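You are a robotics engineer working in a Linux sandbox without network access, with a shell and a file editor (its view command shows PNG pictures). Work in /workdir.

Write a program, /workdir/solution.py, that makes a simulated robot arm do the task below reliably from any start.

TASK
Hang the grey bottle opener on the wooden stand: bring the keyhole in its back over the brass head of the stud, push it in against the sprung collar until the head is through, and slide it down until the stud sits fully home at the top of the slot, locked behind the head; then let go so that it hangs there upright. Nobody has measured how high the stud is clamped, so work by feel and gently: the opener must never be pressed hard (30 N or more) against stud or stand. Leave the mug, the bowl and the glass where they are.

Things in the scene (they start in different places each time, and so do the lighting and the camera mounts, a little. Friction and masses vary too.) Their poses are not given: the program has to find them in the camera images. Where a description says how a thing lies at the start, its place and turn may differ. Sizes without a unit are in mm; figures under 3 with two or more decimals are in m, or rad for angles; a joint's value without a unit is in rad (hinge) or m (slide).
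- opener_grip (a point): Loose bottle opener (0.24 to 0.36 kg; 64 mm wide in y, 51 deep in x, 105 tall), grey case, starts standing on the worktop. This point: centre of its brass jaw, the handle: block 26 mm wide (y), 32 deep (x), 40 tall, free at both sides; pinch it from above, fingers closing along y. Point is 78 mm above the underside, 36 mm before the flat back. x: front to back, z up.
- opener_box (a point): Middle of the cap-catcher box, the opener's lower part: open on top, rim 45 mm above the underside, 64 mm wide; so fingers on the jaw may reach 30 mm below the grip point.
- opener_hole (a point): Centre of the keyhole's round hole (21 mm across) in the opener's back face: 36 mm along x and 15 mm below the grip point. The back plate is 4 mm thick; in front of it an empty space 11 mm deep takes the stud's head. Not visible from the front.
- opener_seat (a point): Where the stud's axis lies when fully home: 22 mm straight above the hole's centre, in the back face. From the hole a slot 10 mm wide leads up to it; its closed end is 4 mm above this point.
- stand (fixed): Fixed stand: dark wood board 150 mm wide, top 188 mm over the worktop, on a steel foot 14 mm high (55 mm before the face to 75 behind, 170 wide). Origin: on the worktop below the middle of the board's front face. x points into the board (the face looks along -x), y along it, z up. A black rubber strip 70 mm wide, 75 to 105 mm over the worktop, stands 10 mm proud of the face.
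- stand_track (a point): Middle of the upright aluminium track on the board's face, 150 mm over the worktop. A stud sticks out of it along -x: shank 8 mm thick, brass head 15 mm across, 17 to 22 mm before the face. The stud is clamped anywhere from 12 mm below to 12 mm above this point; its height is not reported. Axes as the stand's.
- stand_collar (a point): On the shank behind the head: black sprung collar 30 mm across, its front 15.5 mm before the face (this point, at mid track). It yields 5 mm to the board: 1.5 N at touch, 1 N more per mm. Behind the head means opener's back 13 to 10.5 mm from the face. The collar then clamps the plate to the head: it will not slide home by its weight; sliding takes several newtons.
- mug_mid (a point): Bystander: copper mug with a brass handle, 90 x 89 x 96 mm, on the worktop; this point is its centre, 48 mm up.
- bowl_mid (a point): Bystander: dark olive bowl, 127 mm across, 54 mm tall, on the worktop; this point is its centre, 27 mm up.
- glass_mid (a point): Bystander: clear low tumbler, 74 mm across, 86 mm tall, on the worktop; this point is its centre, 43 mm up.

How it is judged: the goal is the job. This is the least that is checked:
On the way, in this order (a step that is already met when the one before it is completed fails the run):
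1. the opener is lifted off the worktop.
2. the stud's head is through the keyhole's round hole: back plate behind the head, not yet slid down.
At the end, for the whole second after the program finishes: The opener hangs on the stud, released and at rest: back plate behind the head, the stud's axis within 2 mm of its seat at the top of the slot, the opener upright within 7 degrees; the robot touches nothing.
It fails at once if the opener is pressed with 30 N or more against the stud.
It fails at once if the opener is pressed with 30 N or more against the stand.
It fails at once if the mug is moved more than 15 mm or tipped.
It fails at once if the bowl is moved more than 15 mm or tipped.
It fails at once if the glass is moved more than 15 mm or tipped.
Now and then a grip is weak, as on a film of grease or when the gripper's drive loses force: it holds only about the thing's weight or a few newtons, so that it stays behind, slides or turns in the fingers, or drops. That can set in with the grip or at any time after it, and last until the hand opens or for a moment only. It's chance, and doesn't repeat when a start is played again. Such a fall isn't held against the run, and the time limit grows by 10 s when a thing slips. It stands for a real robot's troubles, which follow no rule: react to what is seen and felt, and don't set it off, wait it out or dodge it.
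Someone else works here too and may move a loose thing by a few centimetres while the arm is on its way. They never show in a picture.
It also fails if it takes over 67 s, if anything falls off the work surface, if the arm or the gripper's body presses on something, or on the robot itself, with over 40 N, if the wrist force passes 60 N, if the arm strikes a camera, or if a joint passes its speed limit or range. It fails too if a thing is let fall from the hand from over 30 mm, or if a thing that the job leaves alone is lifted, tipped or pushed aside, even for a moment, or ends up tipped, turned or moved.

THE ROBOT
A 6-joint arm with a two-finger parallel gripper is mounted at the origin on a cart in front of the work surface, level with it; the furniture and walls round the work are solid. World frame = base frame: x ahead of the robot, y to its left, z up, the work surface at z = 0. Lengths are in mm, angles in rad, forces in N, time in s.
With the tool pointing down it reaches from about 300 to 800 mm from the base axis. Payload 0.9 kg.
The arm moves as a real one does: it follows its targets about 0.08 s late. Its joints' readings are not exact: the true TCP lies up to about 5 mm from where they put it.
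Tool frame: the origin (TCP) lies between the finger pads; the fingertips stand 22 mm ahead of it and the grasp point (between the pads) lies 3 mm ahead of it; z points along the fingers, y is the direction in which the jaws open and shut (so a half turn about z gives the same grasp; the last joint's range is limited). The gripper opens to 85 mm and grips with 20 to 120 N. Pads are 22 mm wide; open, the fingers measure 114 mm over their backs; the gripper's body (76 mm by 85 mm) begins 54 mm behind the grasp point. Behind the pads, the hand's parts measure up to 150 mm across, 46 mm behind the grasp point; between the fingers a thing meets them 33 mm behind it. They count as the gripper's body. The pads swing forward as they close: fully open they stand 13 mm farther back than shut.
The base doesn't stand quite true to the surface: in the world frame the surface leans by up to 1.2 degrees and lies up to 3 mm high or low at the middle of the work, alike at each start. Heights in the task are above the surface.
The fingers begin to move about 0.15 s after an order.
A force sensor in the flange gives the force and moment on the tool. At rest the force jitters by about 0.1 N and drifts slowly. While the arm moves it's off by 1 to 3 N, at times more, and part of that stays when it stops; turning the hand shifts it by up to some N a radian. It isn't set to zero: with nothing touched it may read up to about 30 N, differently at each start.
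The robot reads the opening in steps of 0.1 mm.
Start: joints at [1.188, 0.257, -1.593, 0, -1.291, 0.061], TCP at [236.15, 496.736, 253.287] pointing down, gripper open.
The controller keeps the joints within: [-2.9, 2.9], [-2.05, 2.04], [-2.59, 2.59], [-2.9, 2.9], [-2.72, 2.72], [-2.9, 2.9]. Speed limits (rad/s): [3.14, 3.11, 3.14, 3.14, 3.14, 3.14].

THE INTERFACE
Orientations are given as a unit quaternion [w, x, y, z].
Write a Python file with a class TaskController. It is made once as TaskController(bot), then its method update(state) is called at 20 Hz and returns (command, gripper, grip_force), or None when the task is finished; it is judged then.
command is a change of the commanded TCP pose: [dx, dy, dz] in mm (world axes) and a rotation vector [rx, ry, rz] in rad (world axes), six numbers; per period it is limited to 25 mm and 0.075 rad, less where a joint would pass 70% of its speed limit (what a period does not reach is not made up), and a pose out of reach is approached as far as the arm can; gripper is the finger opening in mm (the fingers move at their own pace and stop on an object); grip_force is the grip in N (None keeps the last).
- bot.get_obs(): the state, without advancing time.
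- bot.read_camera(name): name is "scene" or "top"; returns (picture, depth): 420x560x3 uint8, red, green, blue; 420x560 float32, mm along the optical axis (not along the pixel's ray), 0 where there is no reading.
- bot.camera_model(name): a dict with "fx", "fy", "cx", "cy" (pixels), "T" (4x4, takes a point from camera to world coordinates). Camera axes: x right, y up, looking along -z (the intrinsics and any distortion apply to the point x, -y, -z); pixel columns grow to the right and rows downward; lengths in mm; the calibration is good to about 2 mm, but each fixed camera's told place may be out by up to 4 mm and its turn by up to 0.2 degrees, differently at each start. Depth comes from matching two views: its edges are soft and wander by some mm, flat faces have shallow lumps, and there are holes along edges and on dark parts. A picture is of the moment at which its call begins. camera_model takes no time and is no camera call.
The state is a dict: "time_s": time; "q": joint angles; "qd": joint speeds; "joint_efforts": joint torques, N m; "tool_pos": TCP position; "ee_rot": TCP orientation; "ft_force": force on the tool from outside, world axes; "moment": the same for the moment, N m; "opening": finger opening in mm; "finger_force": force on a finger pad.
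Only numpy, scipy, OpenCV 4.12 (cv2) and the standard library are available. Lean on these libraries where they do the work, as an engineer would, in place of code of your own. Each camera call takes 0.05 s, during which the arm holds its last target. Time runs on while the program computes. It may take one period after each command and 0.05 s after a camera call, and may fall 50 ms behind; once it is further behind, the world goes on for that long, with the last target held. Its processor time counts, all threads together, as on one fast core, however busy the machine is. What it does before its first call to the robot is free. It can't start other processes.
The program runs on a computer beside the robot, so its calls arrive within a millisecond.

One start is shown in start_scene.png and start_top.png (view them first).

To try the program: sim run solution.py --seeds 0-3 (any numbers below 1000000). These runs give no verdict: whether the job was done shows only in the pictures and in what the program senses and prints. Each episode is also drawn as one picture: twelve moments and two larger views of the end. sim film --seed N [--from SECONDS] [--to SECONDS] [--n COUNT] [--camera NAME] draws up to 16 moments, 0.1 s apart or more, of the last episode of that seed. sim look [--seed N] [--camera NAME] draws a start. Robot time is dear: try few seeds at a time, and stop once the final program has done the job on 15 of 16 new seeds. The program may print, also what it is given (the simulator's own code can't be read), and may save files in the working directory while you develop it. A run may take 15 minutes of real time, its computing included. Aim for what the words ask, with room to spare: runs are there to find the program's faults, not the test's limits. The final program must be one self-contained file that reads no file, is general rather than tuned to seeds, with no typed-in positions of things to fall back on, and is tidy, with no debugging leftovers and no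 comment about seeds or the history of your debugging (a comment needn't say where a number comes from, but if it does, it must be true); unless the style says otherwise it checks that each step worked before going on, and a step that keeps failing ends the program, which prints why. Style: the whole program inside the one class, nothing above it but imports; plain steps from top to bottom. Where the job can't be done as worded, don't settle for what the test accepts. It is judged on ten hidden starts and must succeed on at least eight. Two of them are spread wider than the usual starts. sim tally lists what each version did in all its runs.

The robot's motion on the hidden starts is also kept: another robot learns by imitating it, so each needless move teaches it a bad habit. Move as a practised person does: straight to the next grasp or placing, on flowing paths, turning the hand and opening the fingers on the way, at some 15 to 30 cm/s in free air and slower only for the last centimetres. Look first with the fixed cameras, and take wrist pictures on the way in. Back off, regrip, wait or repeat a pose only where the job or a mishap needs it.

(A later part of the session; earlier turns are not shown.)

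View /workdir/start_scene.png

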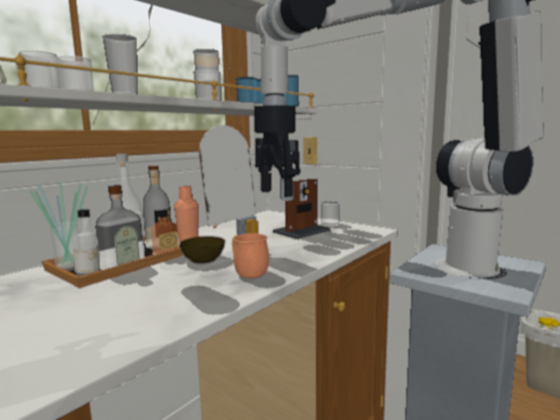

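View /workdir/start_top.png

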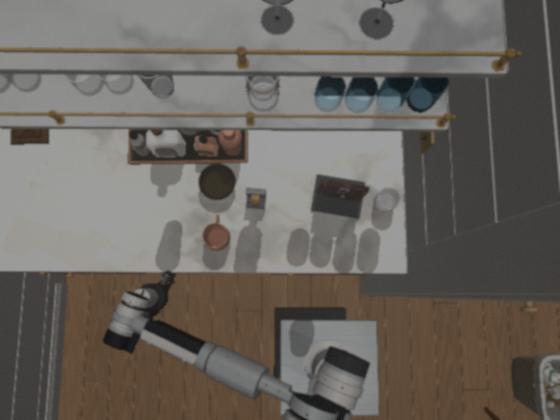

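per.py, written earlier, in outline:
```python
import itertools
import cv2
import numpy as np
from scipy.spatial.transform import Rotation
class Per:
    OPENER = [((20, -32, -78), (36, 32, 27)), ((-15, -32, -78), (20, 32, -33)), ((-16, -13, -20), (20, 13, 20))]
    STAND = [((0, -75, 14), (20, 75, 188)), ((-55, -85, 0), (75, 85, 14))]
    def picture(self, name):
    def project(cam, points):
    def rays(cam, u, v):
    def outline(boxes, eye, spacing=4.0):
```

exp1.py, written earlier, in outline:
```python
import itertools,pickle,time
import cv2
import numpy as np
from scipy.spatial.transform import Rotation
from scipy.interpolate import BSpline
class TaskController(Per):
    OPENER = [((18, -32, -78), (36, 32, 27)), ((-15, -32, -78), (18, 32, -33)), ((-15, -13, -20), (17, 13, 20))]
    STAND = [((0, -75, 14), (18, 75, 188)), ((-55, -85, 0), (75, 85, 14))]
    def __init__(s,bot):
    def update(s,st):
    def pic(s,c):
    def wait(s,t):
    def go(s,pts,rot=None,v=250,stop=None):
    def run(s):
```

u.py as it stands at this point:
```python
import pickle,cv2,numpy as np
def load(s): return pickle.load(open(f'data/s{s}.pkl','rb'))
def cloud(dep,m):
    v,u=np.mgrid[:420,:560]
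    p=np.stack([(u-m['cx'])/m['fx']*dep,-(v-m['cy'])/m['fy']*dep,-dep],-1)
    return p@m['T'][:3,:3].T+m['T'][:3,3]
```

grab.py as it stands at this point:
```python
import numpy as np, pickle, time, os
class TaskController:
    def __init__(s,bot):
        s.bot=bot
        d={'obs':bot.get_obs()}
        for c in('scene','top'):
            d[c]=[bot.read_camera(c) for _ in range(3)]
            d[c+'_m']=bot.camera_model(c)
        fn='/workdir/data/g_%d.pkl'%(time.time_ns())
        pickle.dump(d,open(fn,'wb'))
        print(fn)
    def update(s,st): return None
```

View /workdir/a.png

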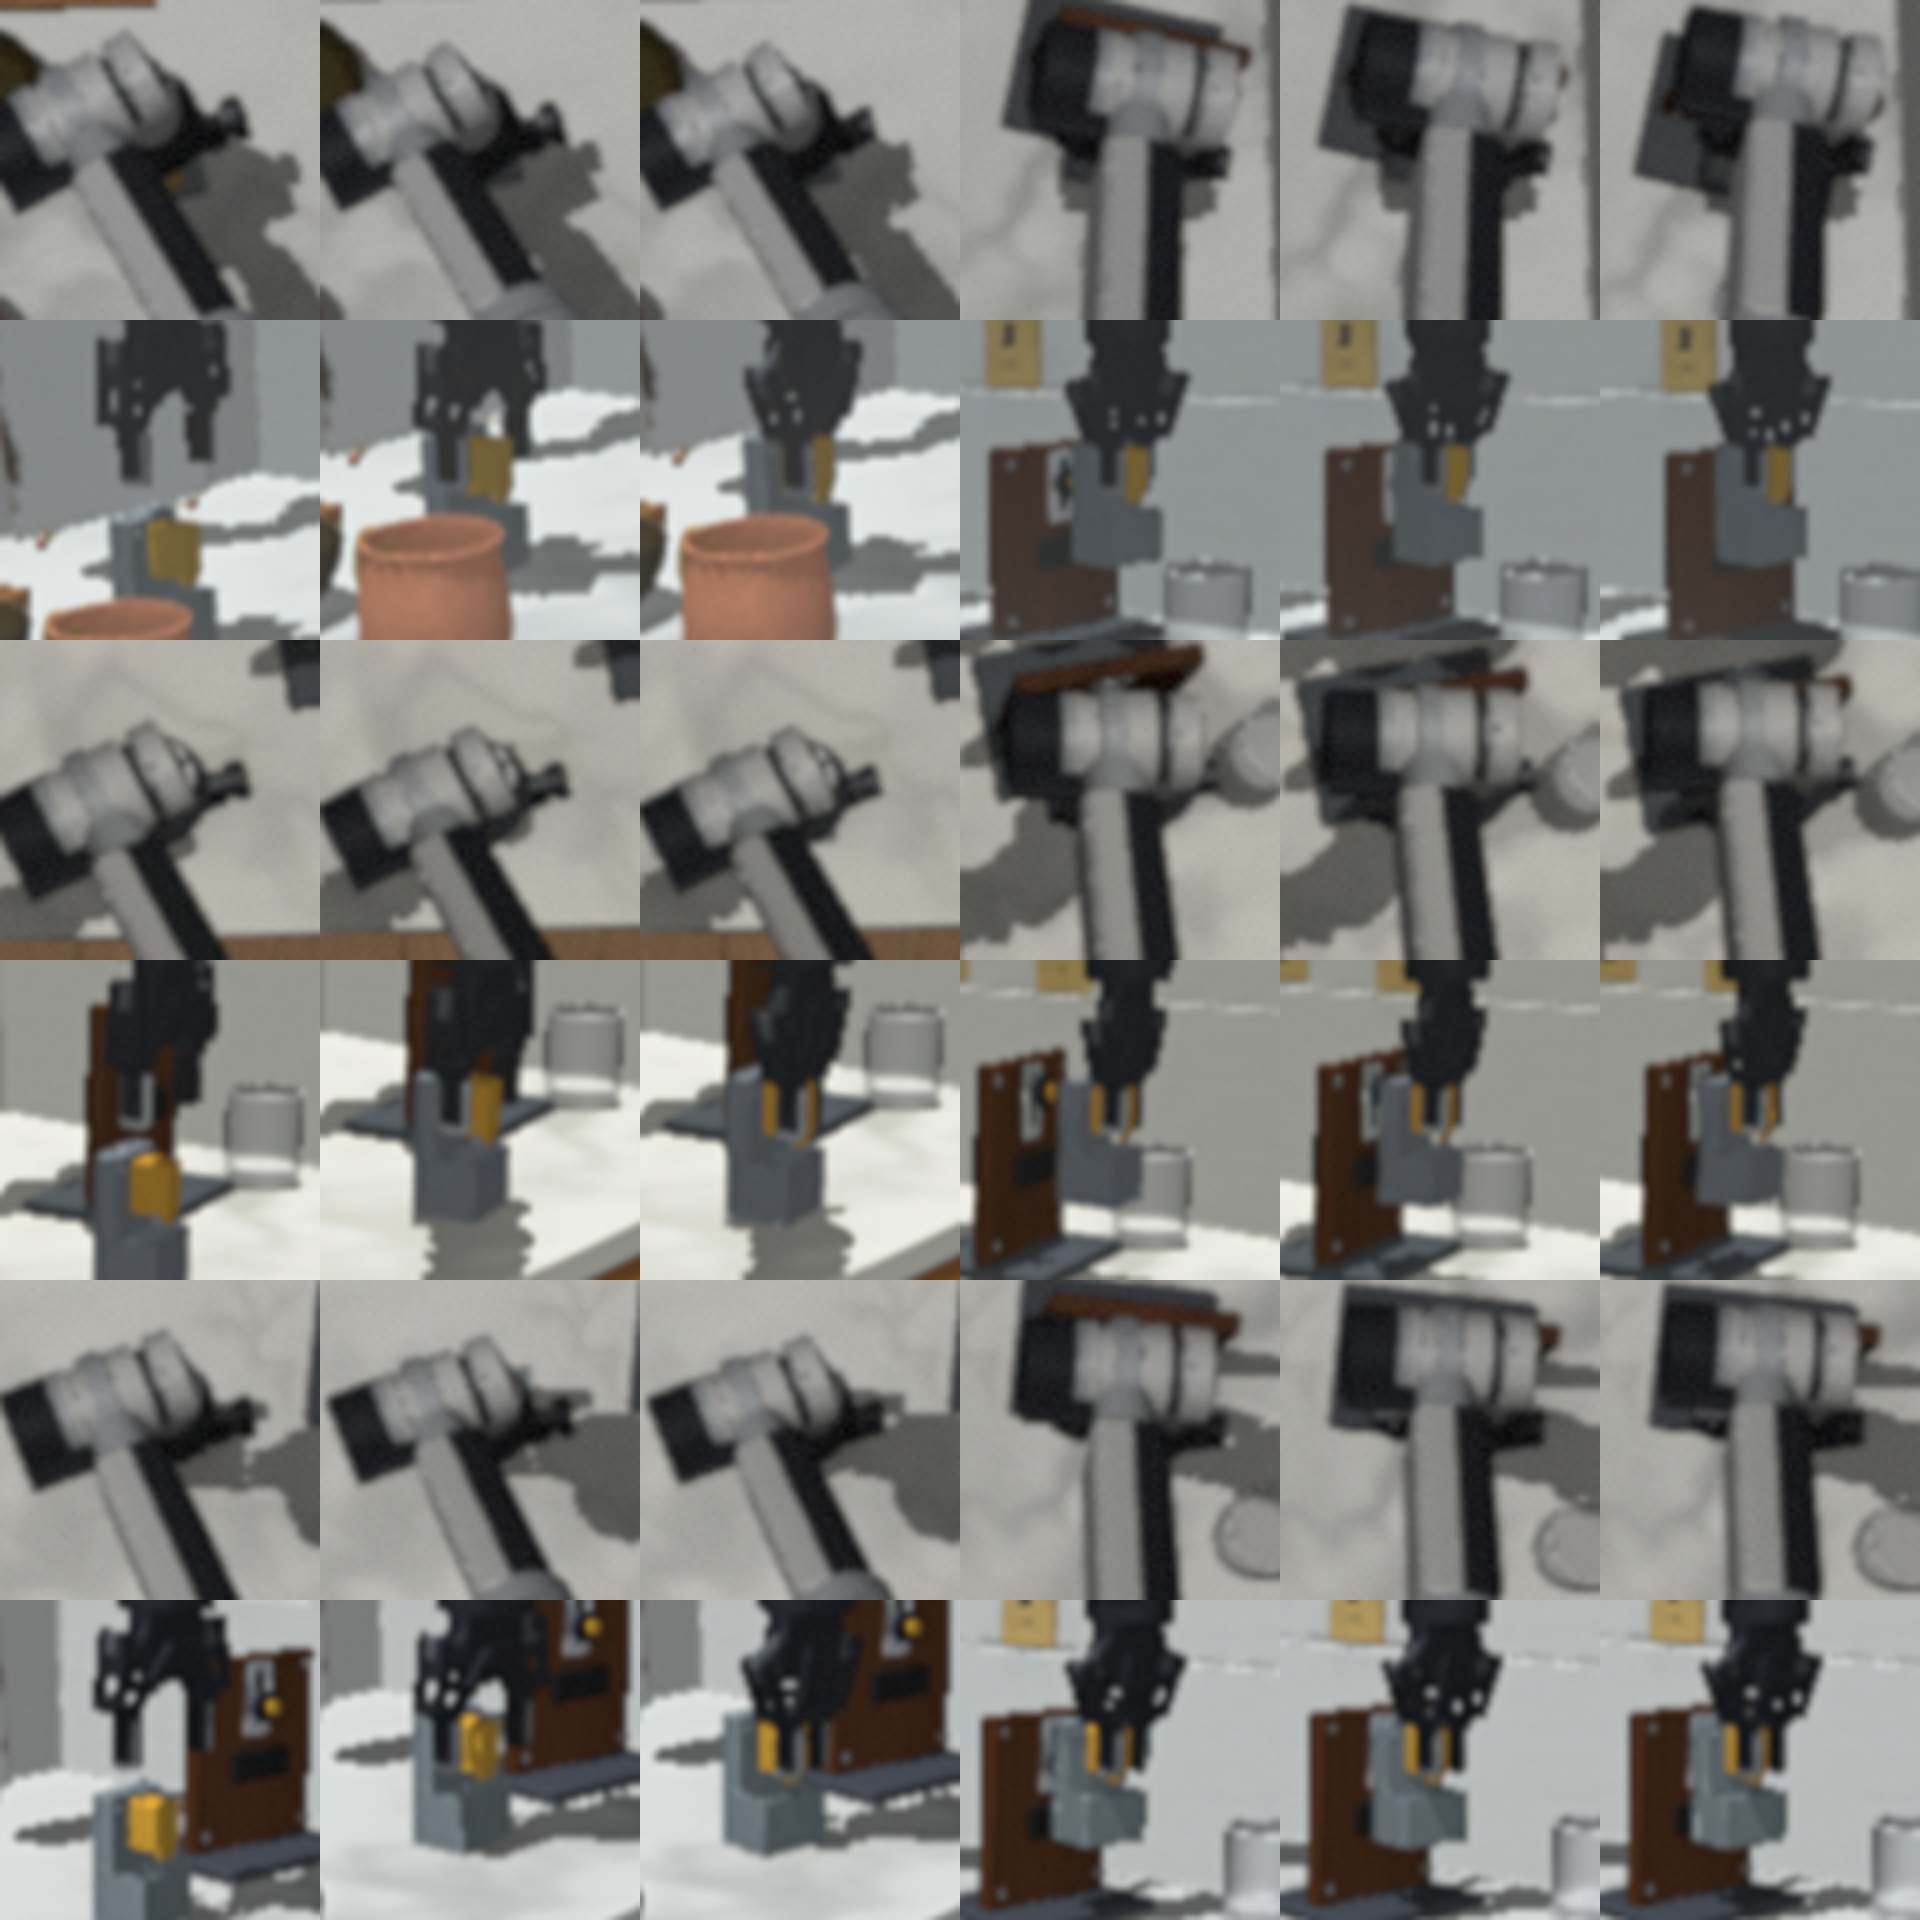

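```bash
cd /workdir; cat > v2.py <<'E'
import pickle,cv2,numpy as np,sys
from per import *
from exp1 import TaskController as T
p=Per()
np.set_printoptions(precision=2,suppress=True,linewidth=170)
for s in (0,1,2):
    log,pics,cams,info=pickle.load(open(f'data/e{s}.pkl','rb'))
    O,RO,S,RS=[info[k] for k in('O','RO','S','RS')];n=RO[:,2];cam=cams['scene']
    lin=lambda im:((im/255.)**2.2*255).astype('f4')
    if s==2:
        for tag,st,_ in log[28:44]: print(st['time_s'],st['tool_pos']-O,np.linalg.norm(st['tool_pos']-O))
    for tag,c,im,d,o in pics:
        if c!='scene':continue
        pic=(lin(im),d,cam)
        if tag in('start','hover','down'): P,R=O,RO
        else:
            R=Rotation.from_quat(o['ee_rot'],scalar_first=True).as_matrix()@np.diag([1,-1,-1]);P=o['tool_pos']+R@[2,0,-6]
        h=np.cross(P-cam['T'][:3,3],n);h/=np.linalg.norm(h)
        a,b,q=p.fit(pic,T.OPENER,P,R,[[*h*14,0,0,0],[*n*12,0,0,0]])
        a2,b2,q2=p.fit(pic,T.OPENER,a,R,[[*h*4,0,0,0],[*n*4,0,0,0],[0,0,0,*R[:,1]*.1]])
        a3,b3,q3=p.fit(pic,T.OPENER,a,R,[[*h*4,0,0,0],[*n*4,0,0,0],[0,0,0,*n*.25]])
        h2=np.cross(S-cam['T'][:3,3],n);h2/=np.linalg.norm(h2)
        e,_,qs=p.fit(pic,T.STAND,S,RS,[[*h2*14,0,0,0],[*n*10,0,0,0]])
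        print(s,tag,np.array([(a-P)@h,(a-P)@n,q]),'pitch',np.degrees(Rotation.from_matrix(R.T@b2).as_rotvec()[1]).round(1),'yaw',np.degrees(Rotation.from_matrix(R.T@b3).as_rotvec()[2]).round(1),'stand',np.array([(e-S)@h2,(e-S)@n,qs]),h@RS, (o['tool_pos']-S)@RS)
E
python3 v2.py
```

```text
0 start [ 6.82 -3.55  3.51] pitch 0.6 yaw 0.5 stand [ 8.52 -4.25  4.67] [-0.52 -0.86  0.  ] [-432.95  545.3   255.23]
0 hover [ 6.48 -2.55  2.99] pitch -0.2 yaw 0.8 stand [ 8.57 -3.92  4.66] [-0.52 -0.86  0.  ] [-97.26 383.16 144.96]
0 down [ 7.   -0.4   2.65] pitch -0.3 yaw -1.6 stand [ 8.22 -4.42  4.66] [-0.52 -0.86  0.  ] [-98.16 382.66  83.52]
0 close [ 4.73 -3.9   2.45] pitch -0.2 yaw 1.2 stand [ 8.57 -3.92  4.66] [-0.52 -0.86  0.  ] [-97.56 382.7   84.36]
0 pre [ 4.43 -3.7   1.52] pitch 0.7 yaw -1.3 stand [ 8.22 -4.    3.62] [-0.71 -0.7  -0.  ] [-88.06   0.35 174.42]
0 pre [ 4.72 -4.15  1.64] pitch -0.7 yaw -0.8 stand [ 8.57 -3.92  3.55] [-0.7  -0.71  0.  ] [-69.8    0.27 174.1 ]
0 held [ 5.6  -4.2   1.52] pitch 0.7 yaw -1.3 stand [ 8.57 -4.79  3.72] [-0.7  -0.72 -0.  ] [-47.8    0.28 174.  ]
1 start [-2.16 -3.2   3.28] pitch -0.3 yaw 1.3 stand [-1.17 -2.33  3.86] [-0.9  -0.44 -0.  ] [-226.09  575.26  255.23]
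1 hover [-2.16 -2.65  2.82] pitch -0.7 yaw 1.3 stand [-0.58 -2.42  3.08] [-0.9  -0.44 -0.  ] [-123.14  210.9   144.57]
1 down [-3.09 -0.95  2.14] pitch 4.6 yaw 2.7 stand [-0.   -1.5   2.79] [-0.9  -0.44 -0.  ] [-123.65  210.86   83.63]
1 close [-7.76 -5.1   2.33] pitch 1.3 yaw -2.9 stand [ 0.35 -2.08  2.87] [-0.9  -0.44 -0.  ] [-123.03  210.8    84.54]
1 pre [-6.01 -4.8   2.17] pitch -2.5 yaw -0.1 stand [-0.23 -2.    3.87] [-0.92 -0.4  -0.  ] [-87.91   0.14 154.06]
1 pre [-6.07 -5.5   2.02] pitch -2.0 yaw 0.5 stand [ 0.47 -2.12  3.76] [-0.91 -0.41  0.  ] [-69.67   0.38 153.03]
1 held [-6.59 -4.8   1.94] pitch -0.4 yaw -0.1 stand [ 0.41 -2.25  3.61] [-0.91 -0.41 -0.  ] [-61.78   0.54 152.82]
1.5 [-81.7  127.18 139.03] 205.37783227339125
1.55 [-75.25 116.79 137.11] 195.19258487209936
1.6 [-68.75 106.46 135.4 ] 185.45429741824506
1.65 [-62.24  96.18 133.31] 175.76995873347784
1.7 [-55.81  85.89 130.55] 165.9389644516114
1.75 [-49.46  75.62 127.31] 156.11815824324285
1.8 [-43.15  65.4  123.72] 146.4393991458552
1.85 [-36.88  55.27 119.8 ] 136.9887012541246
1.9 [-30.69  45.28 115.51] 127.8018047723609
1.95 [-24.76  35.68 110.87] 119.0704410170367
2.0 [-19.34  26.85 105.94] 110.98912902329377
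2.05 [-14.6   19.09 100.8 ] 103.62895066515745
2.1 [-10.57  12.56  95.53] 96.9339877157433
2.15 [-7.34  7.37 89.99] 90.59103167045133
2.2 [-5.07  3.58 84.16] 84.38647143182017
2.25 [-3.73  1.12 78.44] 78.53381001998645
2 start [ 1.98 -6.2   4.09] pitch -0.7 yaw -1.7 stand [ 2.39 -6.92  4.63] [-0.68 -0.73 -0.  ] [-377.29  539.23  255.23]
2 hover [-4.9  -1.35  3.87] pitch -1.4 yaw -3.6 stand [ 2.39 -6.92  3.81] [-0.68 -0.73 -0.  ] [-103.19  205.15  144.57]
2 down [-5.13  2.8   3.02] pitch -1.4 yaw 1.6 stand [ 1.34 -6.42  3.6 ] [-0.68 -0.73 -0.  ] [-103.56  205.06   83.61]
2 close [-12.25  -3.6    3.11] pitch 0.1 yaw -9.4 stand [ 1.34 -6.42  3.47] [-0.68 -0.73 -0.  ] [-103.27  205.21   84.29]
2 pre [-10.15  -4.15   2.45] pitch 1.1 yaw -10.0 stand [ 3.67 -6.83  4.14] [-0.76 -0.65 -0.  ] [-88.11   0.46 165.13]
2 pre [-10.32  -4.5    2.44] pitch 1.8 yaw -7.3 stand [ 3.67 -6.83  4.12] [-0.75 -0.66  0.  ] [-78.6    1.58 160.43]
2 held [-10.73  -5.3    2.5 ] pitch 3.5 yaw -9.4 stand [ 4.02 -7.21  4.12] [-0.75 -0.66 -0.  ] [-78.43   1.69 160.23]
```

```bash
cd /workdir; cat > solution.py <<'E'
import itertools

import cv2
import numpy as np
from scipy.interpolate import BSpline
from scipy.spatial.transform import Rotation


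class TaskController:
    """Hangs the bottle opener on the stud of the stand.

    The top camera places the opener and the stand, the scene camera gives the
    height of the stud and the pose of the opener in the hand, and the force
    sensor does the rest. The steps are generators that yield once a period.
    A pose is a position and a matrix whose columns are forward, left and up;
    "gap" is the distance of the opener's back from the board's face.
    """

    PERIOD = 0.05

    # Shapes as boxes (low corner, high corner) about the grip point, the stand's origin and the TCP.
    OPENER = [((18, -32, -78), (36, 32, 27)), ((-15, -32, -78), (18, 32, -33)), ((-15, -13, -20), (17, 13, 20))]
    STAND = [((0, -75, 14), (18, 75, 188)), ((-55, -85, 0), (75, 85, 14))]
    HAND = [((-13, -24, -24), (13, 24, 16)), ((-21, -45, 16), (21, 45, 90))]
    GRIP_HEIGHT = 78.0
    HOLE = np.array([36.0, 0.0, -15.0])
    SLOT_LENGTH = 22.0
    HEAD_MIDDLE = 19.5
    TRACK_HEIGHT = 150.0

    PINCH = np.array([-3.0, 0.0, 6.0])  # the TCP from the grip point: clear of the case and of the palm
    OPEN, JAW_WIDTH, GRIP_FORCE = 60.0, 25.5, 100.0
    HOVER = 60.0
    FAST, CREEP = 260.0, 15.0
    TRIES = 5

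    class GiveUp(Exception):
        """A step keeps failing."""

    def __init__(self, bot):
        self.linear = ((np.arange(256) / 255) ** 2.2 * 255).astype(np.float32)
        self.bot = bot
        self.cameras = {name: bot.camera_model(name) for name in ("top", "scene")}
        self.state = bot.get_obs()
        self.pos, self.rot = self.hand()
        self.sent_pos, self.sent_rot = self.pos, self.rot
        self.home = self.pos
        self.speed = 0.0
        self.opening = self.OPEN
        self.stud_seen = None
        self.steps = self.job()

    def update(self, state):
        self.state = state
        try:
            next(self.steps)
        except StopIteration:
            return None
        except self.GiveUp as reason:
            print(f"Giving up: {reason}")
            return None
        move = self.limited(self.pos - self.sent_pos, 24.5)
        turn = self.limited(Rotation.from_matrix(self.rot @ self.sent_rot.T).as_rotvec(), 0.07)
        self.sent_pos, self.sent_rot = self.sent_pos + move, self.turned(self.sent_rot, turn)
        return np.r_[move, turn], self.opening, self.GRIP_FORCE

    # ------------------------------------------------------------------ the job

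    def job(self):
        self.survey()
        for _ in range(self.TRIES):
            if not (yield from self.pick()):
                continue
            if (yield from self.hang()) and (yield from self.let_go()):
                print("The opener hangs on the stud.")
                return
            yield from self.recover()
        raise self.GiveUp(f"the opener does not hang after {self.TRIES} tries")

    def survey(self):
        """Finds the worktop, the stand, the opener and, unless the hand hides it, the stud."""
        top = self.picture("top")
        self.map_worktop(top)
        self.find_stand(top)
        self.find_opener(top)
        scene = self.picture("scene")
        self.remember_opener(scene)
        self.find_stud(scene)

    def pick(self):
        """Comes down over the jaw, looks once more on the way and pinches it."""
        self.opening = self.OPEN
        pinch = self.opener_pos + self.opener_rot @ self.PINCH
        way = [pinch + 125 * self.up, pinch + self.HOVER * self.up]
        if np.linalg.norm(pinch - self.pos) < 1.5 * self.HOVER:
            way = way[1:]
        elif self.stud_seen is None:
            way.insert(0, 0.85 * self.pos + 0.15 * way[0] + 75 * self.up)
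        yield from self.travel(way, self.opener_rot, end_speed=90, stop=self.watch_for_stud)
        if self.stud_seen is None:
            raise self.GiveUp("the stud was not seen")

        shift = self.follow_opener(self.picture("scene"))
        if shift is None:
            print("The opener is not where it was; looking for it again.")
            yield from self.look_again()
            return False
        pinch = self.opener_pos + self.opener_rot @ self.PINCH
        way = [pinch + (self.HOVER - 8) * self.up, pinch + 40 * self.up, pinch] if shift else [pinch]
        self.tare([self.wrench()])
        bumped = yield from self.travel(way, self.opener_rot, 110, stop=lambda: self.felt()[2] > 12)

        if not bumped:
            yield from self.move_fingers(0.0)
            if self.holding():
                self.held_pos, self.held_rot = -self.PINCH, np.eye(3)
                return True
        print("The pinch missed the jaw.")
        yield from self.look_again()
        return False

    def hang(self):
        """Carries the opener to the stud, puts the keyhole over it and slides it home."""
        if (yield from self.carry()):
            print("The opener slipped out of the hand.")
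            return False
        if not self.aim(self.picture("scene")):
            print("The opener has moved in the hand.")
            return False
        yield from self.travel([self.at_stud(44), self.at_stud(33)], self.facing(), 80, self.CREEP)
        return (yield from self.put_through()) and (yield from self.slide_home())

    def carry(self):
        """Lifts the opener and swings it round to the front of the stud, over whatever is in the way."""
        side = np.clip((self.pos - self.stand_pos) @ self.stand_rot[:, 1], -130, 130)
        front = self.at_stud(90) + 0.6 * side * self.stand_rot[:, 1]
        lifted = self.pos + self.up * ((front - self.pos) @ self.up)
        others = self.obstacles[np.linalg.norm((self.obstacles - self.opener_pos)[:, :2], axis=1) > 58]
        for extra in (10, 30, 50, 75):
            way = [lifted + extra * self.up, front + extra * self.up, self.at_stud(85), self.at_stud(58)]
            underside = self.curve(way)[::4] + self.opener_rot @ (self.held_pos + (10, 0, -self.GRIP_HEIGHT))
            offset = underside[:, None] - others
            if not np.any((np.linalg.norm(offset[..., :2], axis=2) < 52) & (offset[..., 2] < 15)):
                break
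        return (yield from self.travel(way, self.facing(), end_speed=60, stop=lambda: not self.holding()))

    def put_through(self):
        """Pushes until the collar bottoms out; if the back lands on the head, feels for the hole."""
        readings = []
        for _ in range(5):
            yield from self.nudge([self.CREEP, 0, 0])
            readings.append(self.wrench())
        self.tare(readings[1:])
        for _ in range(3):
            give = yield from self.press()
            if give is None or self.slipped():
                print("The opener gave way in the hand while pushing.")
                return False
            if give > 2.5 and self.gap() < 20:
                return True
            if not (yield from self.feel_for_hole()):
                break
        print("The keyhole was not found.")
        return False

    def press(self):
        """Pushes towards the board up to a firm stop; returns how far it gave under load."""
        touch = self.gap()
        while self.holding() and self.gap() > 2:
            force = self.felt()
            if force[0] > -2.0:
                touch = self.gap()
            if force[0] < -8.5:
                return touch - self.gap()
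            yield from self.nudge([np.clip(self.CREEP + 1.4 * force[0], 3, self.CREEP), *self.yielding(force[1:3])])
        return None

    def feel_for_hole(self):
        """Wipes the back lightly over the head until that drops into the hole.

        The twist about the upright tells on which side of the hole the head lies.
        """
        readings = []
        for _ in range(4):
            yield from self.nudge([1.2 * (self.felt()[0] + 6), 0, 0])
            readings.append(self.felt())
        fx, fy, _, _, _, mz = np.mean(readings, 0)
        head_y = ((self.held_pos + self.HOLE)[0] * fy - 1000 * mz) / fx
        sweep = [(1, 0), (1, 4.5), (-0.6, 4.5), (-0.6, -4.5), (1, -4.5), (1, -9), (-0.6, -9), (-0.6, 9), (1, 9)]
        reach = np.copysign(np.clip(abs(head_y), 9, 16), head_y)
        on_head, place = self.gap(), np.zeros(2)
        for corner in np.array(sweep) * (reach, 1):
            while np.linalg.norm(corner - place) > 0.01:
                if self.gap() < on_head - 1.0:
                    return True
                if not self.holding():
                    return False
                step = self.limited(corner - place, 8 * self.PERIOD)
                place += step
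                yield from self.nudge([1.5 * (self.felt()[0] + 4), *step / self.PERIOD])
        return False

    def slide_home(self):
        """Slides down along the collar, giving way sideways, until the slot's end meets the stud."""
        start, rub, jammed = self.hand()[0], [], 0
        while self.holding() and jammed < 60:
            force = self.felt()
            slid = (start - self.hand()[0]) @ self.up
            if slid > self.SLOT_LENGTH + 16:
                break
            if 9 < slid < 16:
                rub.append(force[2])
            firm = np.clip(np.median(rub) + 6, 9, 16) if rub else 12
            if force[2] > firm and slid > 17:
                return True
            jammed += force[2] > firm - 2
            wiggle = 8 * np.cos(jammed * 0.2) if jammed > 4 and force[2] > firm - 2 else 0
            down = np.clip(2.0 * (firm + 1.5 - force[2]), -5, 14 if slid < 16 else 9)
            yield from self.nudge([0.8 * (force[0] + 5.5), self.yielding(force[1]) + wiggle, -down])
        print("The opener did not slide home.")
        return False

    def let_go(self):
        """Opens, draws the hand clear and checks that the opener hangs at its seat."""
        yield from self.move_fingers(self.OPEN)
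        back = self.pos - 12 * self.stand_rot[:, 0]
        yield from self.travel([back + 25 * self.up, back + 65 * self.up - 25 * self.stand_rot[:, 0]], self.rot)
        high = self.height_over_seat(self.picture("scene"))
        return high is not None and high < 3

    # ------------------------------------------------------------------ mishaps

    def recover(self):
        raise self.GiveUp("no recovery yet")
        yield

    def look_again(self):
        """Opens, moves out of the top camera's way and finds the opener afresh."""
        yield from self.move_fingers(self.OPEN)
        above = np.r_[self.pos[:2], self.home[2]]
        yield from self.travel([above, above + self.limited(self.home - above, 220)], self.rot)
        top = self.picture("top")
        self.map_obstacles(top)
        self.find_opener(top)
        self.remember_opener(self.picture("scene"))

    # ------------------------------------------------------------------ seeing

    def picture(self, name):
        """A picture, its camera's model and the pose of the hand at that moment."""
        hand = self.hand()
        colour, depth = self.bot.read_camera(name)
        self.state = self.bot.get_obs()
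        camera = self.cameras[name]
        nearest = cv2.erode(np.where(depth > 0, depth, np.float32(1e4)), np.ones((3, 3)))
        return dict(camera, eye=camera["T"][:3, 3], axes=camera["T"][:3, :3], colour=colour, depth=depth,
                    light=cv2.LUT(colour, self.linear), nearest=nearest, hand=hand)

    def map_worktop(self, top):
        """Fits the worktop's lean. Its level is taken as z = 0, which is truer than the depth."""
        points = self.cloud(top)[::3, ::3].reshape(-1, 3)
        points = points[self.in_reach(points) & (abs(points[:, 2]) < 25)]
        flat = np.ones(len(points), bool)
        for _ in range(4):
            middle = points[flat].mean(0)
            normal = np.linalg.svd(points[flat] - middle, full_matrices=False)[2][2]
            flat = abs((points - middle) @ normal) < 9
        self.up = normal * np.sign(normal[2])
        self.level, self.depth_level = middle[:2] @ self.up[:2], middle @ self.up
        self.map_obstacles(top)

    def map_obstacles(self, top):
        """Maps the heights over the worktop and keeps the loose things' points."""
        self.points = self.cloud(top)
        self.heights = np.where(self.in_reach(self.points), self.points @ self.up - self.depth_level, -1e3)
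        local = np.s_[::2, ::2]
        self.obstacles = self.points[local][(self.heights[local] > 35) & (self.heights[local] < 115)]

    def find_stand(self, top):
        """The board's top is a brown bar of the right height and length; its edges give the pose."""
        brown = top["colour"][..., 0] > 1.1 * top["colour"][..., 2]
        for blob in self.blobs((abs(self.heights - 185) < 22) & brown, 60):
            points = self.points[blob]
            middle = points.mean(0)
            along, forward = np.linalg.svd(points[:, :2] - middle[:2], full_matrices=False)[2]
            if 115 < np.ptp(points[:, :2] @ along) < 180 and np.ptp(points[:, :2] @ forward) < 60:
                rot = self.upright(forward * np.sign(forward @ middle[:2]))
                pos = middle - self.up * (middle @ self.up - self.level) - 8 * rot[:, 0]
                self.stand_pos, self.stand_rot, _ = self.fit(
                    top, self.STAND, pos, rot, [12 * rot[:, 0], 12 * rot[:, 1]], 0.1 * self.up)
                return
        raise self.GiveUp("the stand was not seen")

    def find_opener(self, top):
        """The jaw is a brass patch of the right height, with the case standing behind it."""
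        high = abs(self.heights - 100) < 25
        for blob in self.blobs(high & self.brass(top), 30):
            jaw = self.on_plane(top, np.mean(blob, 1)[::-1], self.up, self.level + self.GRIP_HEIGHT + 20)
            around = (self.points[high] - jaw)[:, :2]
            around = around[np.linalg.norm(around, axis=1) < 46]
            if 6 < np.linalg.norm(around.mean(0)) < 26:
                rot = self.upright(around.mean(0))
                self.opener_pos, self.opener_rot, _ = self.fit(
                    top, self.OPENER, jaw - 20 * self.up, rot, [5 * rot[:, 0], 5 * rot[:, 1]], 0.3 * self.up)
                return
        raise self.GiveUp("no opener was seen standing on the worktop")

    def remember_opener(self, scene):
        """Notes how the scene camera sees the standing opener, so that a later move shows."""
        across = self.across(scene, self.opener_pos)
        self.opener_seen = self.fit(scene, self.OPENER, self.opener_pos, self.opener_rot, [14 * across, 10 * self.up])[0]
        self.jaw_seen = self.see_jaw(scene, self.opener_pos)

    def follow_opener(self, scene):
        """Follows a move of the standing opener; returns its length, or None if it is lost."""
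        jaw = self.see_jaw(scene, self.opener_pos)
        if jaw is None or self.jaw_seen is None:
            return None if self.jaw_seen is not None else 0.0
        shift = jaw - self.jaw_seen
        shift -= self.up * (shift @ self.up)
        across = self.across(scene, self.opener_pos)
        away = np.cross(self.up, across)
        if abs(shift @ across) < 3 and abs(shift @ away) < 7:
            return 0.0
        seen, self.opener_rot, _ = self.fit(
            scene, self.OPENER, self.opener_seen + shift, self.opener_rot, [6 * across, 5 * away], 0.3 * self.up)
        shift = seen - self.opener_seen
        self.opener_pos, self.opener_seen, self.jaw_seen = self.opener_pos + shift, seen, jaw
        print(f"The opener has been moved by {np.linalg.norm(shift):.0f} mm.")
        return np.linalg.norm(shift)

    def see_jaw(self, scene, near):
        """The middle of the brass that the scene camera sees near a point, or None."""
        points = self.cloud(scene)
        close = (np.linalg.norm(points - near, axis=2) < 90) & (abs((points - near) @ self.up) < 32)
        for blob in self.blobs(self.brass(scene) & cv2.dilate(close.astype(np.uint8), np.ones((5, 5))).astype(bool), 40):
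            depth = np.median(scene["depth"][blob][close[blob]])
            return scene["eye"] + depth * self.rays(scene, *np.mean(blob, 1)[::-1])
        return None

    def watch_for_stud(self):
        """Looks for the stud now and then on the way, until it has been seen."""
        if self.stud_seen is None and self.state["time_s"] > self.stud_tried + 0.3:
            self.find_stud(self.picture("scene"))

    def find_stud(self, scene):
        """Finds the brass head on the track, if nothing hides it.

        stud_seen is the head as the scene camera has it, stud the same in the top camera's terms.
        """
        self.stud_tried = self.state["time_s"]
        across = self.across(scene, self.stand_pos)
        stand = self.fit(scene, self.STAND, self.stand_pos, self.stand_rot, [14 * across, 10 * self.up])[0]
        middle = stand + self.stand_rot @ (-self.HEAD_MIDDLE, 0, self.TRACK_HEIGHT)
        side, rise = np.meshgrid(np.arange(-12, 12.1, 0.5), np.arange(-24, 24.1, 0.5))
        patch = middle + side[..., None] * across + rise[..., None] * self.up
        pixels = self.project(scene, patch).astype(np.float32)
        light = cv2.remap(scene["light"], pixels, None, cv2.INTER_CUBIC)
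        yellow = light[..., 1] - light[..., 2]
        weight = np.maximum(yellow - 0.35 * yellow.max(), 0)
        hidden = cv2.remap(scene["nearest"], pixels, None, cv2.INTER_NEAREST) < self.depth_of(scene, middle) - 80
        if yellow.max() < 5:
            return
        head = np.average(patch, (0, 1), weight)
        if not hidden[np.linalg.norm(patch - head, axis=2) < 13].any() and abs((head - middle) @ self.up) < 16:
            self.scene_offset = stand - self.stand_pos
            self.stud_seen = middle + self.up * ((head - middle) @ self.up)
            self.stud = self.stud_seen - self.scene_offset
            self.head_dbg = (head - middle) @ across

    def see_held(self, scene, pitches):
        """The pose of the held opener in the hand's frame, as the scene camera has it."""
        hand_pos, hand_rot = scene["hand"]
        hand_pos = hand_pos + self.scene_offset
        pos, rot = hand_pos + hand_rot @ self.held_pos, hand_rot @ self.held_rot
        shifts, axis, hand = [14 * self.across(scene, pos), 16 * self.up], hand_rot[:, 1], (hand_pos, hand_rot)
        best = self.fit(scene, self.OPENER, pos, rot, shifts, hand=hand)
        turned = max((self.fit(scene, self.OPENER, pos, self.turned(rot, pitch * axis), shifts, 0.1 * axis, hand)
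                      for pitch in pitches), key=lambda found: found[2])
        self.held_dbg = best[2], turned[2], np.degrees(Rotation.from_matrix(rot.T @ turned[1]).as_rotvec()[1])
        if turned[2] > 1.12 * best[2]:
            best = turned
        return hand_rot.T @ (best[0] - hand_pos), hand_rot.T @ best[1]

    def aim(self, scene):
        """Corrects the aim by where the held opener is seen; False if it sits too badly in the hand."""
        self.held_seen, self.held_rot = self.see_held(scene, np.arange(-0.6, 0.61, 0.2))
        error = scene["hand"][1] @ (self.held_seen - self.held_pos)
        if self.pitch(self.held_rot) > 0.15 or error @ self.up < -14:
            self.held_pos = self.held_seen
            return False
        # The top camera's error along the opener's x went into the pinch and mostly cancels at the stand.
        across = self.across(scene, self.stud)
        doubts = np.array([self.opener_rot[:, 0] - self.stand_rot[:, 0], self.opener_rot[:, 1],
                           0.4 * self.stand_rot[:, 0], 0.4 * self.stand_rot[:, 1]])
        spread = doubts.T @ doubts
        error = spread @ across * (error @ across) / (across @ spread @ across + 0.08) + self.up * (error @ self.up)
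        self.held_pos = self.held_pos + scene["hand"][1].T @ error
        return True

    def slipped(self):
        """Whether the opener has moved in the hand since the aim was taken."""
        pos, rot = self.see_held(self.picture("scene"), [-0.2, 0, 0.2])
        self.slip_dbg = pos - self.held_seen
        return np.linalg.norm(pos - self.held_seen) > 4.5 or self.pitch(self.held_rot.T @ rot) > 0.1

    def height_over_seat(self, scene):
        """How far above its seat the opener hangs on the stud, or None if it is not there."""
        seat = self.HOLE + (13 - self.HEAD_MIDDLE, 0, self.SLOT_LENGTH)
        expected = self.stud_seen - self.stand_rot @ seat
        if self.see_jaw(scene, expected + 8 * self.up) is None:
            return None
        pos = self.fit(scene, self.OPENER, expected + 8 * self.up, self.stand_rot,
                       [6 * self.across(scene, expected), 14 * self.up], 0.05 * self.stand_rot[:, 1])[0]
        return (pos - expected) @ self.up

    def fit(self, view, boxes, pos, rot, shifts, turn=None, hand=None):
        """Lays a shape's edges on a picture's, within +-shifts and +-turn; returns the pose and a score."""
        moves = np.array([np.r_[shift, 0, 0, 0] for shift in shifts] + ([] if turn is None else [np.r_[0, 0, 0, turn]]))
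        lattice = np.array(list(itertools.product(np.linspace(-1, 1, 21 if turn is None else 11), repeat=len(moves))))
        offsets = np.arange(-10, 10.01, 0.125)
        for span in (1.0, 0.2):
            points, tangents = self.edges(boxes)
            points, tangents = pos + points @ rot.T, tangents @ rot.T
            pixels = self.project(view, points)
            seen = self.unhidden(view, points, boxes, pos, rot)
            if hand is not None:
                seen &= self.unhidden(view, points, self.HAND, *hand)
            nearest = cv2.remap(view["nearest"], pixels[None].astype(np.float32), None, cv2.INTER_NEAREST)[0]
            seen &= nearest > self.depth_of(view, points).min() - 35
            if seen.sum() < 10:
                return pos, rot, 0.0
            points, tangents, pixels = points[seen], tangents[seen], pixels[seen]

            normals = (self.project(view, points + tangents) - pixels)[:, ::-1] * (1, -1)
            lengths = np.linalg.norm(normals, axis=1)
            normals /= lengths[:, None]
            lines = (pixels[:, None] + offsets[:, None] * normals[:, None]).astype(np.float32)
            profile = cv2.remap(view["light"], lines, None, cv2.INTER_CUBIC)
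            contrast = np.pad(np.linalg.norm(profile[:, 8:] - profile[:, :-8], axis=2), ((0, 0), (4, 4)))
            contrast = (np.sqrt(contrast + 4) - 2) * (lengths / lengths.sum())[:, None]

            nudged = points + 0.01 * (moves[:, None, :3] + np.cross(moves[:, None, 3:], points - pos))
            gains = 100 * ((self.project(view, nudged) - pixels) * normals).sum(2)
            trials = span * lattice
            index = np.clip(np.rint((trials @ gains + 10) * 8).astype(int), 0, len(offsets) - 1)
            scores = contrast[np.arange(len(points)), index].sum(1)
            move = trials[scores >= 0.995 * scores.max()].mean(0) @ moves
            pos, rot = pos + move[:3], self.turned(rot, move[3:])
        return pos, rot, scores.max()

    @staticmethod
    def edges(boxes):
        """Points 4 mm apart along the boxes' edges, and the edges' directions."""
        points, tangents = [], []
        for (low, high), axis in itertools.product(boxes, range(3)):
            ticks = [np.arange(low[k] + 3, high[k] - 2, 4) if k == axis else (low[k], high[k]) for k in range(3)]
            points += itertools.product(*ticks)
            tangents += [axis] * (len(points) - len(tangents))
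        return np.array(points, float), np.eye(3)[tangents]

    @staticmethod
    def unhidden(view, points, boxes, pos, rot):
        """Which points the camera sees past the boxes."""
        sight = (view["eye"] - points) @ rot
        sight /= np.linalg.norm(sight, axis=1, keepdims=True)
        cuts = (np.array(boxes)[:, :, None] - (points - pos) @ rot) / sight
        return (cuts.max(1).min(2) < np.maximum(cuts.min(1).max(2), 0) + 0.5).all(0)

    @staticmethod
    def brass(view):
        return cv2.inRange(cv2.cvtColor(view["colour"], cv2.COLOR_RGB2HSV), (15, 80, 55), (35, 255, 255)) > 0

    @staticmethod
    def blobs(mask, least):
        """The rows and columns of a mask's connected patches, largest first."""
        _, labels, stats, _ = cv2.connectedComponentsWithStats(mask.astype(np.uint8))
        areas = stats[1:, cv2.CC_STAT_AREA]
        return (np.nonzero(labels == 1 + k) for k in np.argsort(-areas) if areas[k] >= least)

    @staticmethod
    def project(view, points):
        x, y, z = np.moveaxis((points - view["eye"]) @ view["axes"], -1, 0)
        return np.stack([view["cx"] - view["fx"] * x / z, view["cy"] + view["fy"] * y / z], -1)

    @staticmethod
    def depth_of(view, points):
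        return (view["eye"] - points) @ view["axes"][:, 2]

    @staticmethod
    def rays(view, u, v):
        local = [(u - view["cx"]) / view["fx"], (view["cy"] - v) / view["fy"], -np.ones_like(u)]
        return np.stack(local, -1) @ view["axes"].T

    def cloud(self, view):
        v, u = np.indices(view["depth"].shape, float)
        return view["eye"] + self.rays(view, u, v) * view["depth"][..., None]

    def on_plane(self, view, pixel, normal, level):
        ray = self.rays(view, *pixel)
        return view["eye"] + ray * (level - view["eye"] @ normal) / (ray @ normal)

    def across(self, view, point):
        """The level direction square to the line of sight."""
        direction = np.cross(point - view["eye"], self.up)
        return direction / np.linalg.norm(direction)

    @staticmethod
    def in_reach(points):
        return (points[..., 0] > 250) & (np.hypot(points[..., 0], points[..., 1]) < 800)

    # ------------------------------------------------------------------ feeling

    def hand(self):
        tool = Rotation.from_quat(np.roll(self.state["ee_rot"], -1)).as_matrix()
        return np.array(self.state["tool_pos"]), tool * (1, -1, -1)

    def holding(self):
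        return abs(self.state["opening"] - self.JAW_WIDTH) < 2.5

    def gap(self):
        return (self.at_stud(0) - self.hand()[0]) @ self.stand_rot[:, 0]

    def wrench(self):
        return np.array([self.state["ft_force"], self.state["moment"]])

    def tare(self, readings):
        self.zero = np.mean(readings, 0)

    def felt(self):
        """Force and moment on the tool since the last tare, in the stand's axes."""
        return ((self.wrench() - self.zero) @ self.stand_rot).ravel()

    @staticmethod
    def yielding(force):
        """The speed at which to give way to a sideways force."""
        return 0.9 * (force - np.clip(force, -0.8, 0.8))

    # ------------------------------------------------------------------ moving

    def facing(self):
        """The hand's turn at which the held opener's back is parallel to the board."""
        return self.stand_rot @ self.held_rot.T

    def at_stud(self, gap):
        """The TCP's place at which the keyhole is on the stud's axis."""
        hole = self.stud + (self.HEAD_MIDDLE - gap) * self.stand_rot[:, 0]
        return hole - self.stand_rot @ self.HOLE - self.facing() @ self.held_pos

    def curve(self, way):
        """A smooth path from the present target to the last point, drawn towards the others."""
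        points = np.vstack([self.pos, *way])
        degree = min(2, len(way))
        knots = np.r_[[0] * degree, np.linspace(0, 1, len(points) - degree + 1), [1] * degree]
        return BSpline(knots, points, degree)(np.linspace(0, 1, 160))

    def travel(self, way, rot, speed=FAST, end_speed=0.0, stop=lambda: False):
        """Follows a curve while turning the hand; returns True if stop() cut it short."""
        path, first_rot = self.curve(way), self.rot
        turn = Rotation.from_matrix(rot @ first_rot.T).as_rotvec()
        steps = np.maximum(np.linalg.norm(np.diff(path, axis=0), axis=1), 1e-6)
        run = np.r_[0, np.cumsum(steps)]
        bend = np.linalg.norm(np.gradient(np.gradient(path, run, axis=0), run, axis=0), axis=1)
        speed = min(speed, 0.7 * run[-1] / (np.linalg.norm(turn) + 1e-6))
        squares = np.minimum(speed ** 2, 900 / (bend + 1e-6))
        squares[0], squares[-1] = max(self.speed, 8) ** 2, max(end_speed, 8) ** 2
        reach = 2 * np.where(run[:, None] > run, 700, 450) * abs(run[:, None] - run)
        speeds = np.sqrt((squares + reach).min(1))
        times = np.r_[0, np.cumsum(2 * steps / (speeds[1:] + speeds[:-1]))]
        began, done = self.state["time_s"], 0.0
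        while done < run[-1]:
            if stop():
                self.speed = 0.0
                return True
            done = np.interp(self.state["time_s"] + self.PERIOD - began, times, run)
            share = min(1.0, done / run[-1] / 0.92)
            self.pos = np.array([np.interp(done, run, axis) for axis in path.T])
            self.rot = self.turned(first_rot, turn * (0.5 * share + 0.5 * share ** 2 * (3 - 2 * share)))
            yield
        self.speed = end_speed
        return False

    def nudge(self, velocity):
        """One period at a velocity in the stand's axes."""
        self.pos, self.speed = self.pos + self.stand_rot @ velocity * self.PERIOD, 0.0
        yield

    def move_fingers(self, opening):
        """Orders an opening and waits until the fingers have reached it or rest on something."""
        self.opening, readings = opening, []
        while len(readings) < 30 and abs(self.state["opening"] - opening) > 12:
            readings.append(self.state["opening"])
            if len(readings) > 6 and np.ptp(readings[-3:]) < 0.3:
                break
            yield

    def upright(self, forward):
        left = np.cross(self.up, np.r_[forward, 0])
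        left /= np.linalg.norm(left)
        return np.c_[np.cross(left, self.up), left, self.up]

    @staticmethod
    def pitch(rot):
        return Rotation.from_matrix(rot).magnitude()

    @staticmethod
    def turned(rot, turn):
        return Rotation.from_rotvec(turn).as_matrix() @ rot

    @staticmethod
    def limited(vector, length):
        return vector * min(1.0, length / (np.linalg.norm(vector) + 1e-12))
E
cat > dev.py <<'E'
import pickle,time,numpy as np
ns={}
exec(open('/workdir/solution.py').read(),ns)
Base=ns['TaskController']
np.set_printoptions(precision=1,suppress=True,linewidth=170)
class TaskController(Base):
    def __init__(s,bot):
        s.log=[];s.pics=[];s.info={};s.last=None;s.slow=0
        super().__init__(bot)
    def tag(s):
        g=s.steps;t=[]
        while g is not None and hasattr(g,'gi_code'): t.append(g.gi_code.co_name);g=g.gi_yieldfrom
        t=[x for x in t if x not in('nudge','job')]
        return '.'.join(t[-2:])
    def picture(s,name):
        st=s.state;v=super().picture(name);s.pics.append((s.last,name,v['colour'],v['depth'],st));return v
    def update(s,st):
        t0=time.process_time()
        try: r=super().update(st)
        except Exception:
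            import traceback;traceback.print_exc();r=None
        t=s.tag();s.log.append((t,st,s.pos.copy(),getattr(s,'zero',None)))
        if t!=s.last:
            x=''
            if hasattr(s,'held_pos'): x=f"gap {s.gap():.1f} yz {((st['tool_pos']-s.at_stud(0))@s.stand_rot)[1:]} F {s.felt()[:3]} open {st['opening']:.1f} ff {st['finger_force']:.0f}"
            if t.split('.')[-1] in('press','feel_for_hole','slide_home') or t.startswith(('let_go.m','recover','look','set')): print(f"{st['time_s']:.2f} {t} {x}")
            s.last=t
        if r is None:
            s.info={k:v for k,v in vars(s).items() if isinstance(v,(np.ndarray,float)) and np.size(v)<20}
            fn='/workdir/data/g_%d.pkl'%(time.time_ns()); pickle.dump((s.log,s.pics,s.cameras,s.info),open(fn,'wb')); print(fn)
        return r
    def aim(s,sc):
        h=s.held_pos;r=super().aim(sc);print('O',s.opener_pos,'S',s.stand_pos,'stud %.1f'%((s.stud-s.stand_pos)@s.up),'t %.2f'%s.stud_tried,'aim',s.held_pos-h,'seen',s.held_seen-h,np.array(getattr(s,'held_dbg',0)).round(2).tolist(),np.round(getattr(s,'head_dbg',0),1));return r
    def press(s):
        r=yield from super().press();print('  give',r and round(r,1));return r
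    def see_held(s,*a):
        r=super().see_held(*a);print('  held',r[0],round(np.degrees(s.pitch(r[1])),1),np.array(getattr(s,'held_dbg',0)).round(2).tolist());return r
    def height_over_seat(s,sc):
        r=super().height_over_seat(sc);print('  over seat',r);return r
E
cat > off.py <<'E'
from u import *;import time,sys,glob
from solution import TaskController as T
np.set_printoptions(precision=1,suppress=True,linewidth=170)
class B:
    def __init__(s,d): s.d=d
    def get_obs(s): return s.d['obs']
    def camera_model(s,c): return s.d[c+'_m']
    def read_camera(s,c): return s.d[c][0]
if __name__=='__main__':
  for s in range(len(glob.glob('data/s*.pkl'))):
    c=T(B(load(s)));t=time.process_time()
    try: c.survey()
    except T.GiveUp as e: print(s,e);continue
    t=time.process_time()-t
    y=lambda R:round(np.degrees(np.arctan2(R[1,0],R[0,0])),1)
    print(s,c.opener_pos,y(c.opener_rot),c.stand_pos,y(c.stand_rot),c.jaw_seen-c.opener_seen if c.jaw_seen is not None else None,None if c.stud_seen is None else (np.array([(c.stud-c.stand_pos)@c.up,getattr(c,'head_dbg',0)]),c.opener_seen-c.opener_pos-c.scene_offset),round(t,2))
E
OMP_NUM_THREADS=1 python3 off.py
```

```text
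0 [532.4 265.4  78.8] 14.1 [ 543.3 -129.1   -1.1] -12.9 [-9.9 12.5  5.9] (array([153.4,  -1. ]), array([ 2.2, -0.2,  0.8])) 0.09
1 [403.9 155.5  76.6] 11.9 [560.  -31.3  -0.6] 9.4 [-1.   3.8  4.6] (array([158.1,  -0.5]), array([ 1.4,  1. , -1.9])) 0.08
2 [464.6 128.5  76.8] 3.0 [538.  -89.5  -1.2] -8.4 [-5.1  6.9  3.4] (array([143.8,  -1.4]), array([0.5, 0.2, 0.6])) 0.08
3 [507.2 143.1  77.9] -4.8 [577.8 -81.7   0.4] 3.8 [-4.5  6.4  3.7] (array([152.1,  -0.3]), array([ 1.2,  1.5, -0.1])) 0.08
4 [404.5 190.6  76.7] 18.8 [623.4 -10.7   0.9] -25.8 [-1.5  5.4  6.1] None 0.07
5 [434.4 295.4  77.4] 6.4 [528.1 -53.   -0.7] -9.7 [-0.9  3.8  3.3] (array([149.6,  -1.9]), array([ 1.7,  2.4, -0.8])) 0.08
6 [443.5 281.1  77.1] -17.5 [543.6  58.5   0.2] 3.9 [-7.8  8.   5.3] (array([156.3,  -0.8]), array([1.3, 1.4, 0.3])) 0.09
7 [545.7 354.2  79.5] -5.7 [489.5 -64.9  -1.9] -13.3 [-9.4 10.2  5.8] (array([140.8,  -1. ]), array([ 2.9,  1.2, -0.5])) 0.09
8 [431.1 232.3  77. ] -12.6 [506.6 -35.6  -1. ] -8.2 [-4.4  5.   3.7] (array([149.5,  -0.5]), array([ 2.3,  2.4, -0.9])) 0.09
9 [516.4 293.6  78.5] -0.1 [555.4 -12.4   0.1] 9.6 [-11.4  13.2   7.3] (array([160.2,  -0.9]), array([2. , 0.7, 0.4])) 0.07
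10 [516.1 182.1  78.2] 15.1 [ 612.6 -100.6   -0.4] -31.1 [-2.8  5.2  3.2] (array([154.6,   1.4]), array([ 0.5,  0.3, -0.1])) 0.07
11 [351.3 367.1  76.3] -3.0 [518.7   8.4  -0.5] -31.9 [-2.   3.8  1.8] (array([139.4,   1.6]), array([-1. , -0.1,  0.7])) 0.07
12 [375.5 357.7  76.7] -21.4 [457.4  80.2  -1.5] -9.3 [-3.7  4.9  3.8] (array([156.5,  -1.7]), array([ 0.3, -0.2, -1. ])) 0.07
13 [458.8 390.5  78.2] -11.0 [597.3  54.7   1. ] -26.6 [-7.4  7.3  5.3] None 0.07
14 [517.  137.4  78. ] 12.9 [597.2 -95.5   0.4] 10.8 [-3.5  4.   2.8] (array([156.8,   0.9]), array([1.5, 1.3, 0.9])) 0.07
15 [475.4 165.7  77.5] 13.8 [559.1 -13.5  -0.5] -11.8 [-1.2 -0.6  2.6] (array([155.9,   0.1]), array([1.2, 0.7, 0.1])) 0.08
```

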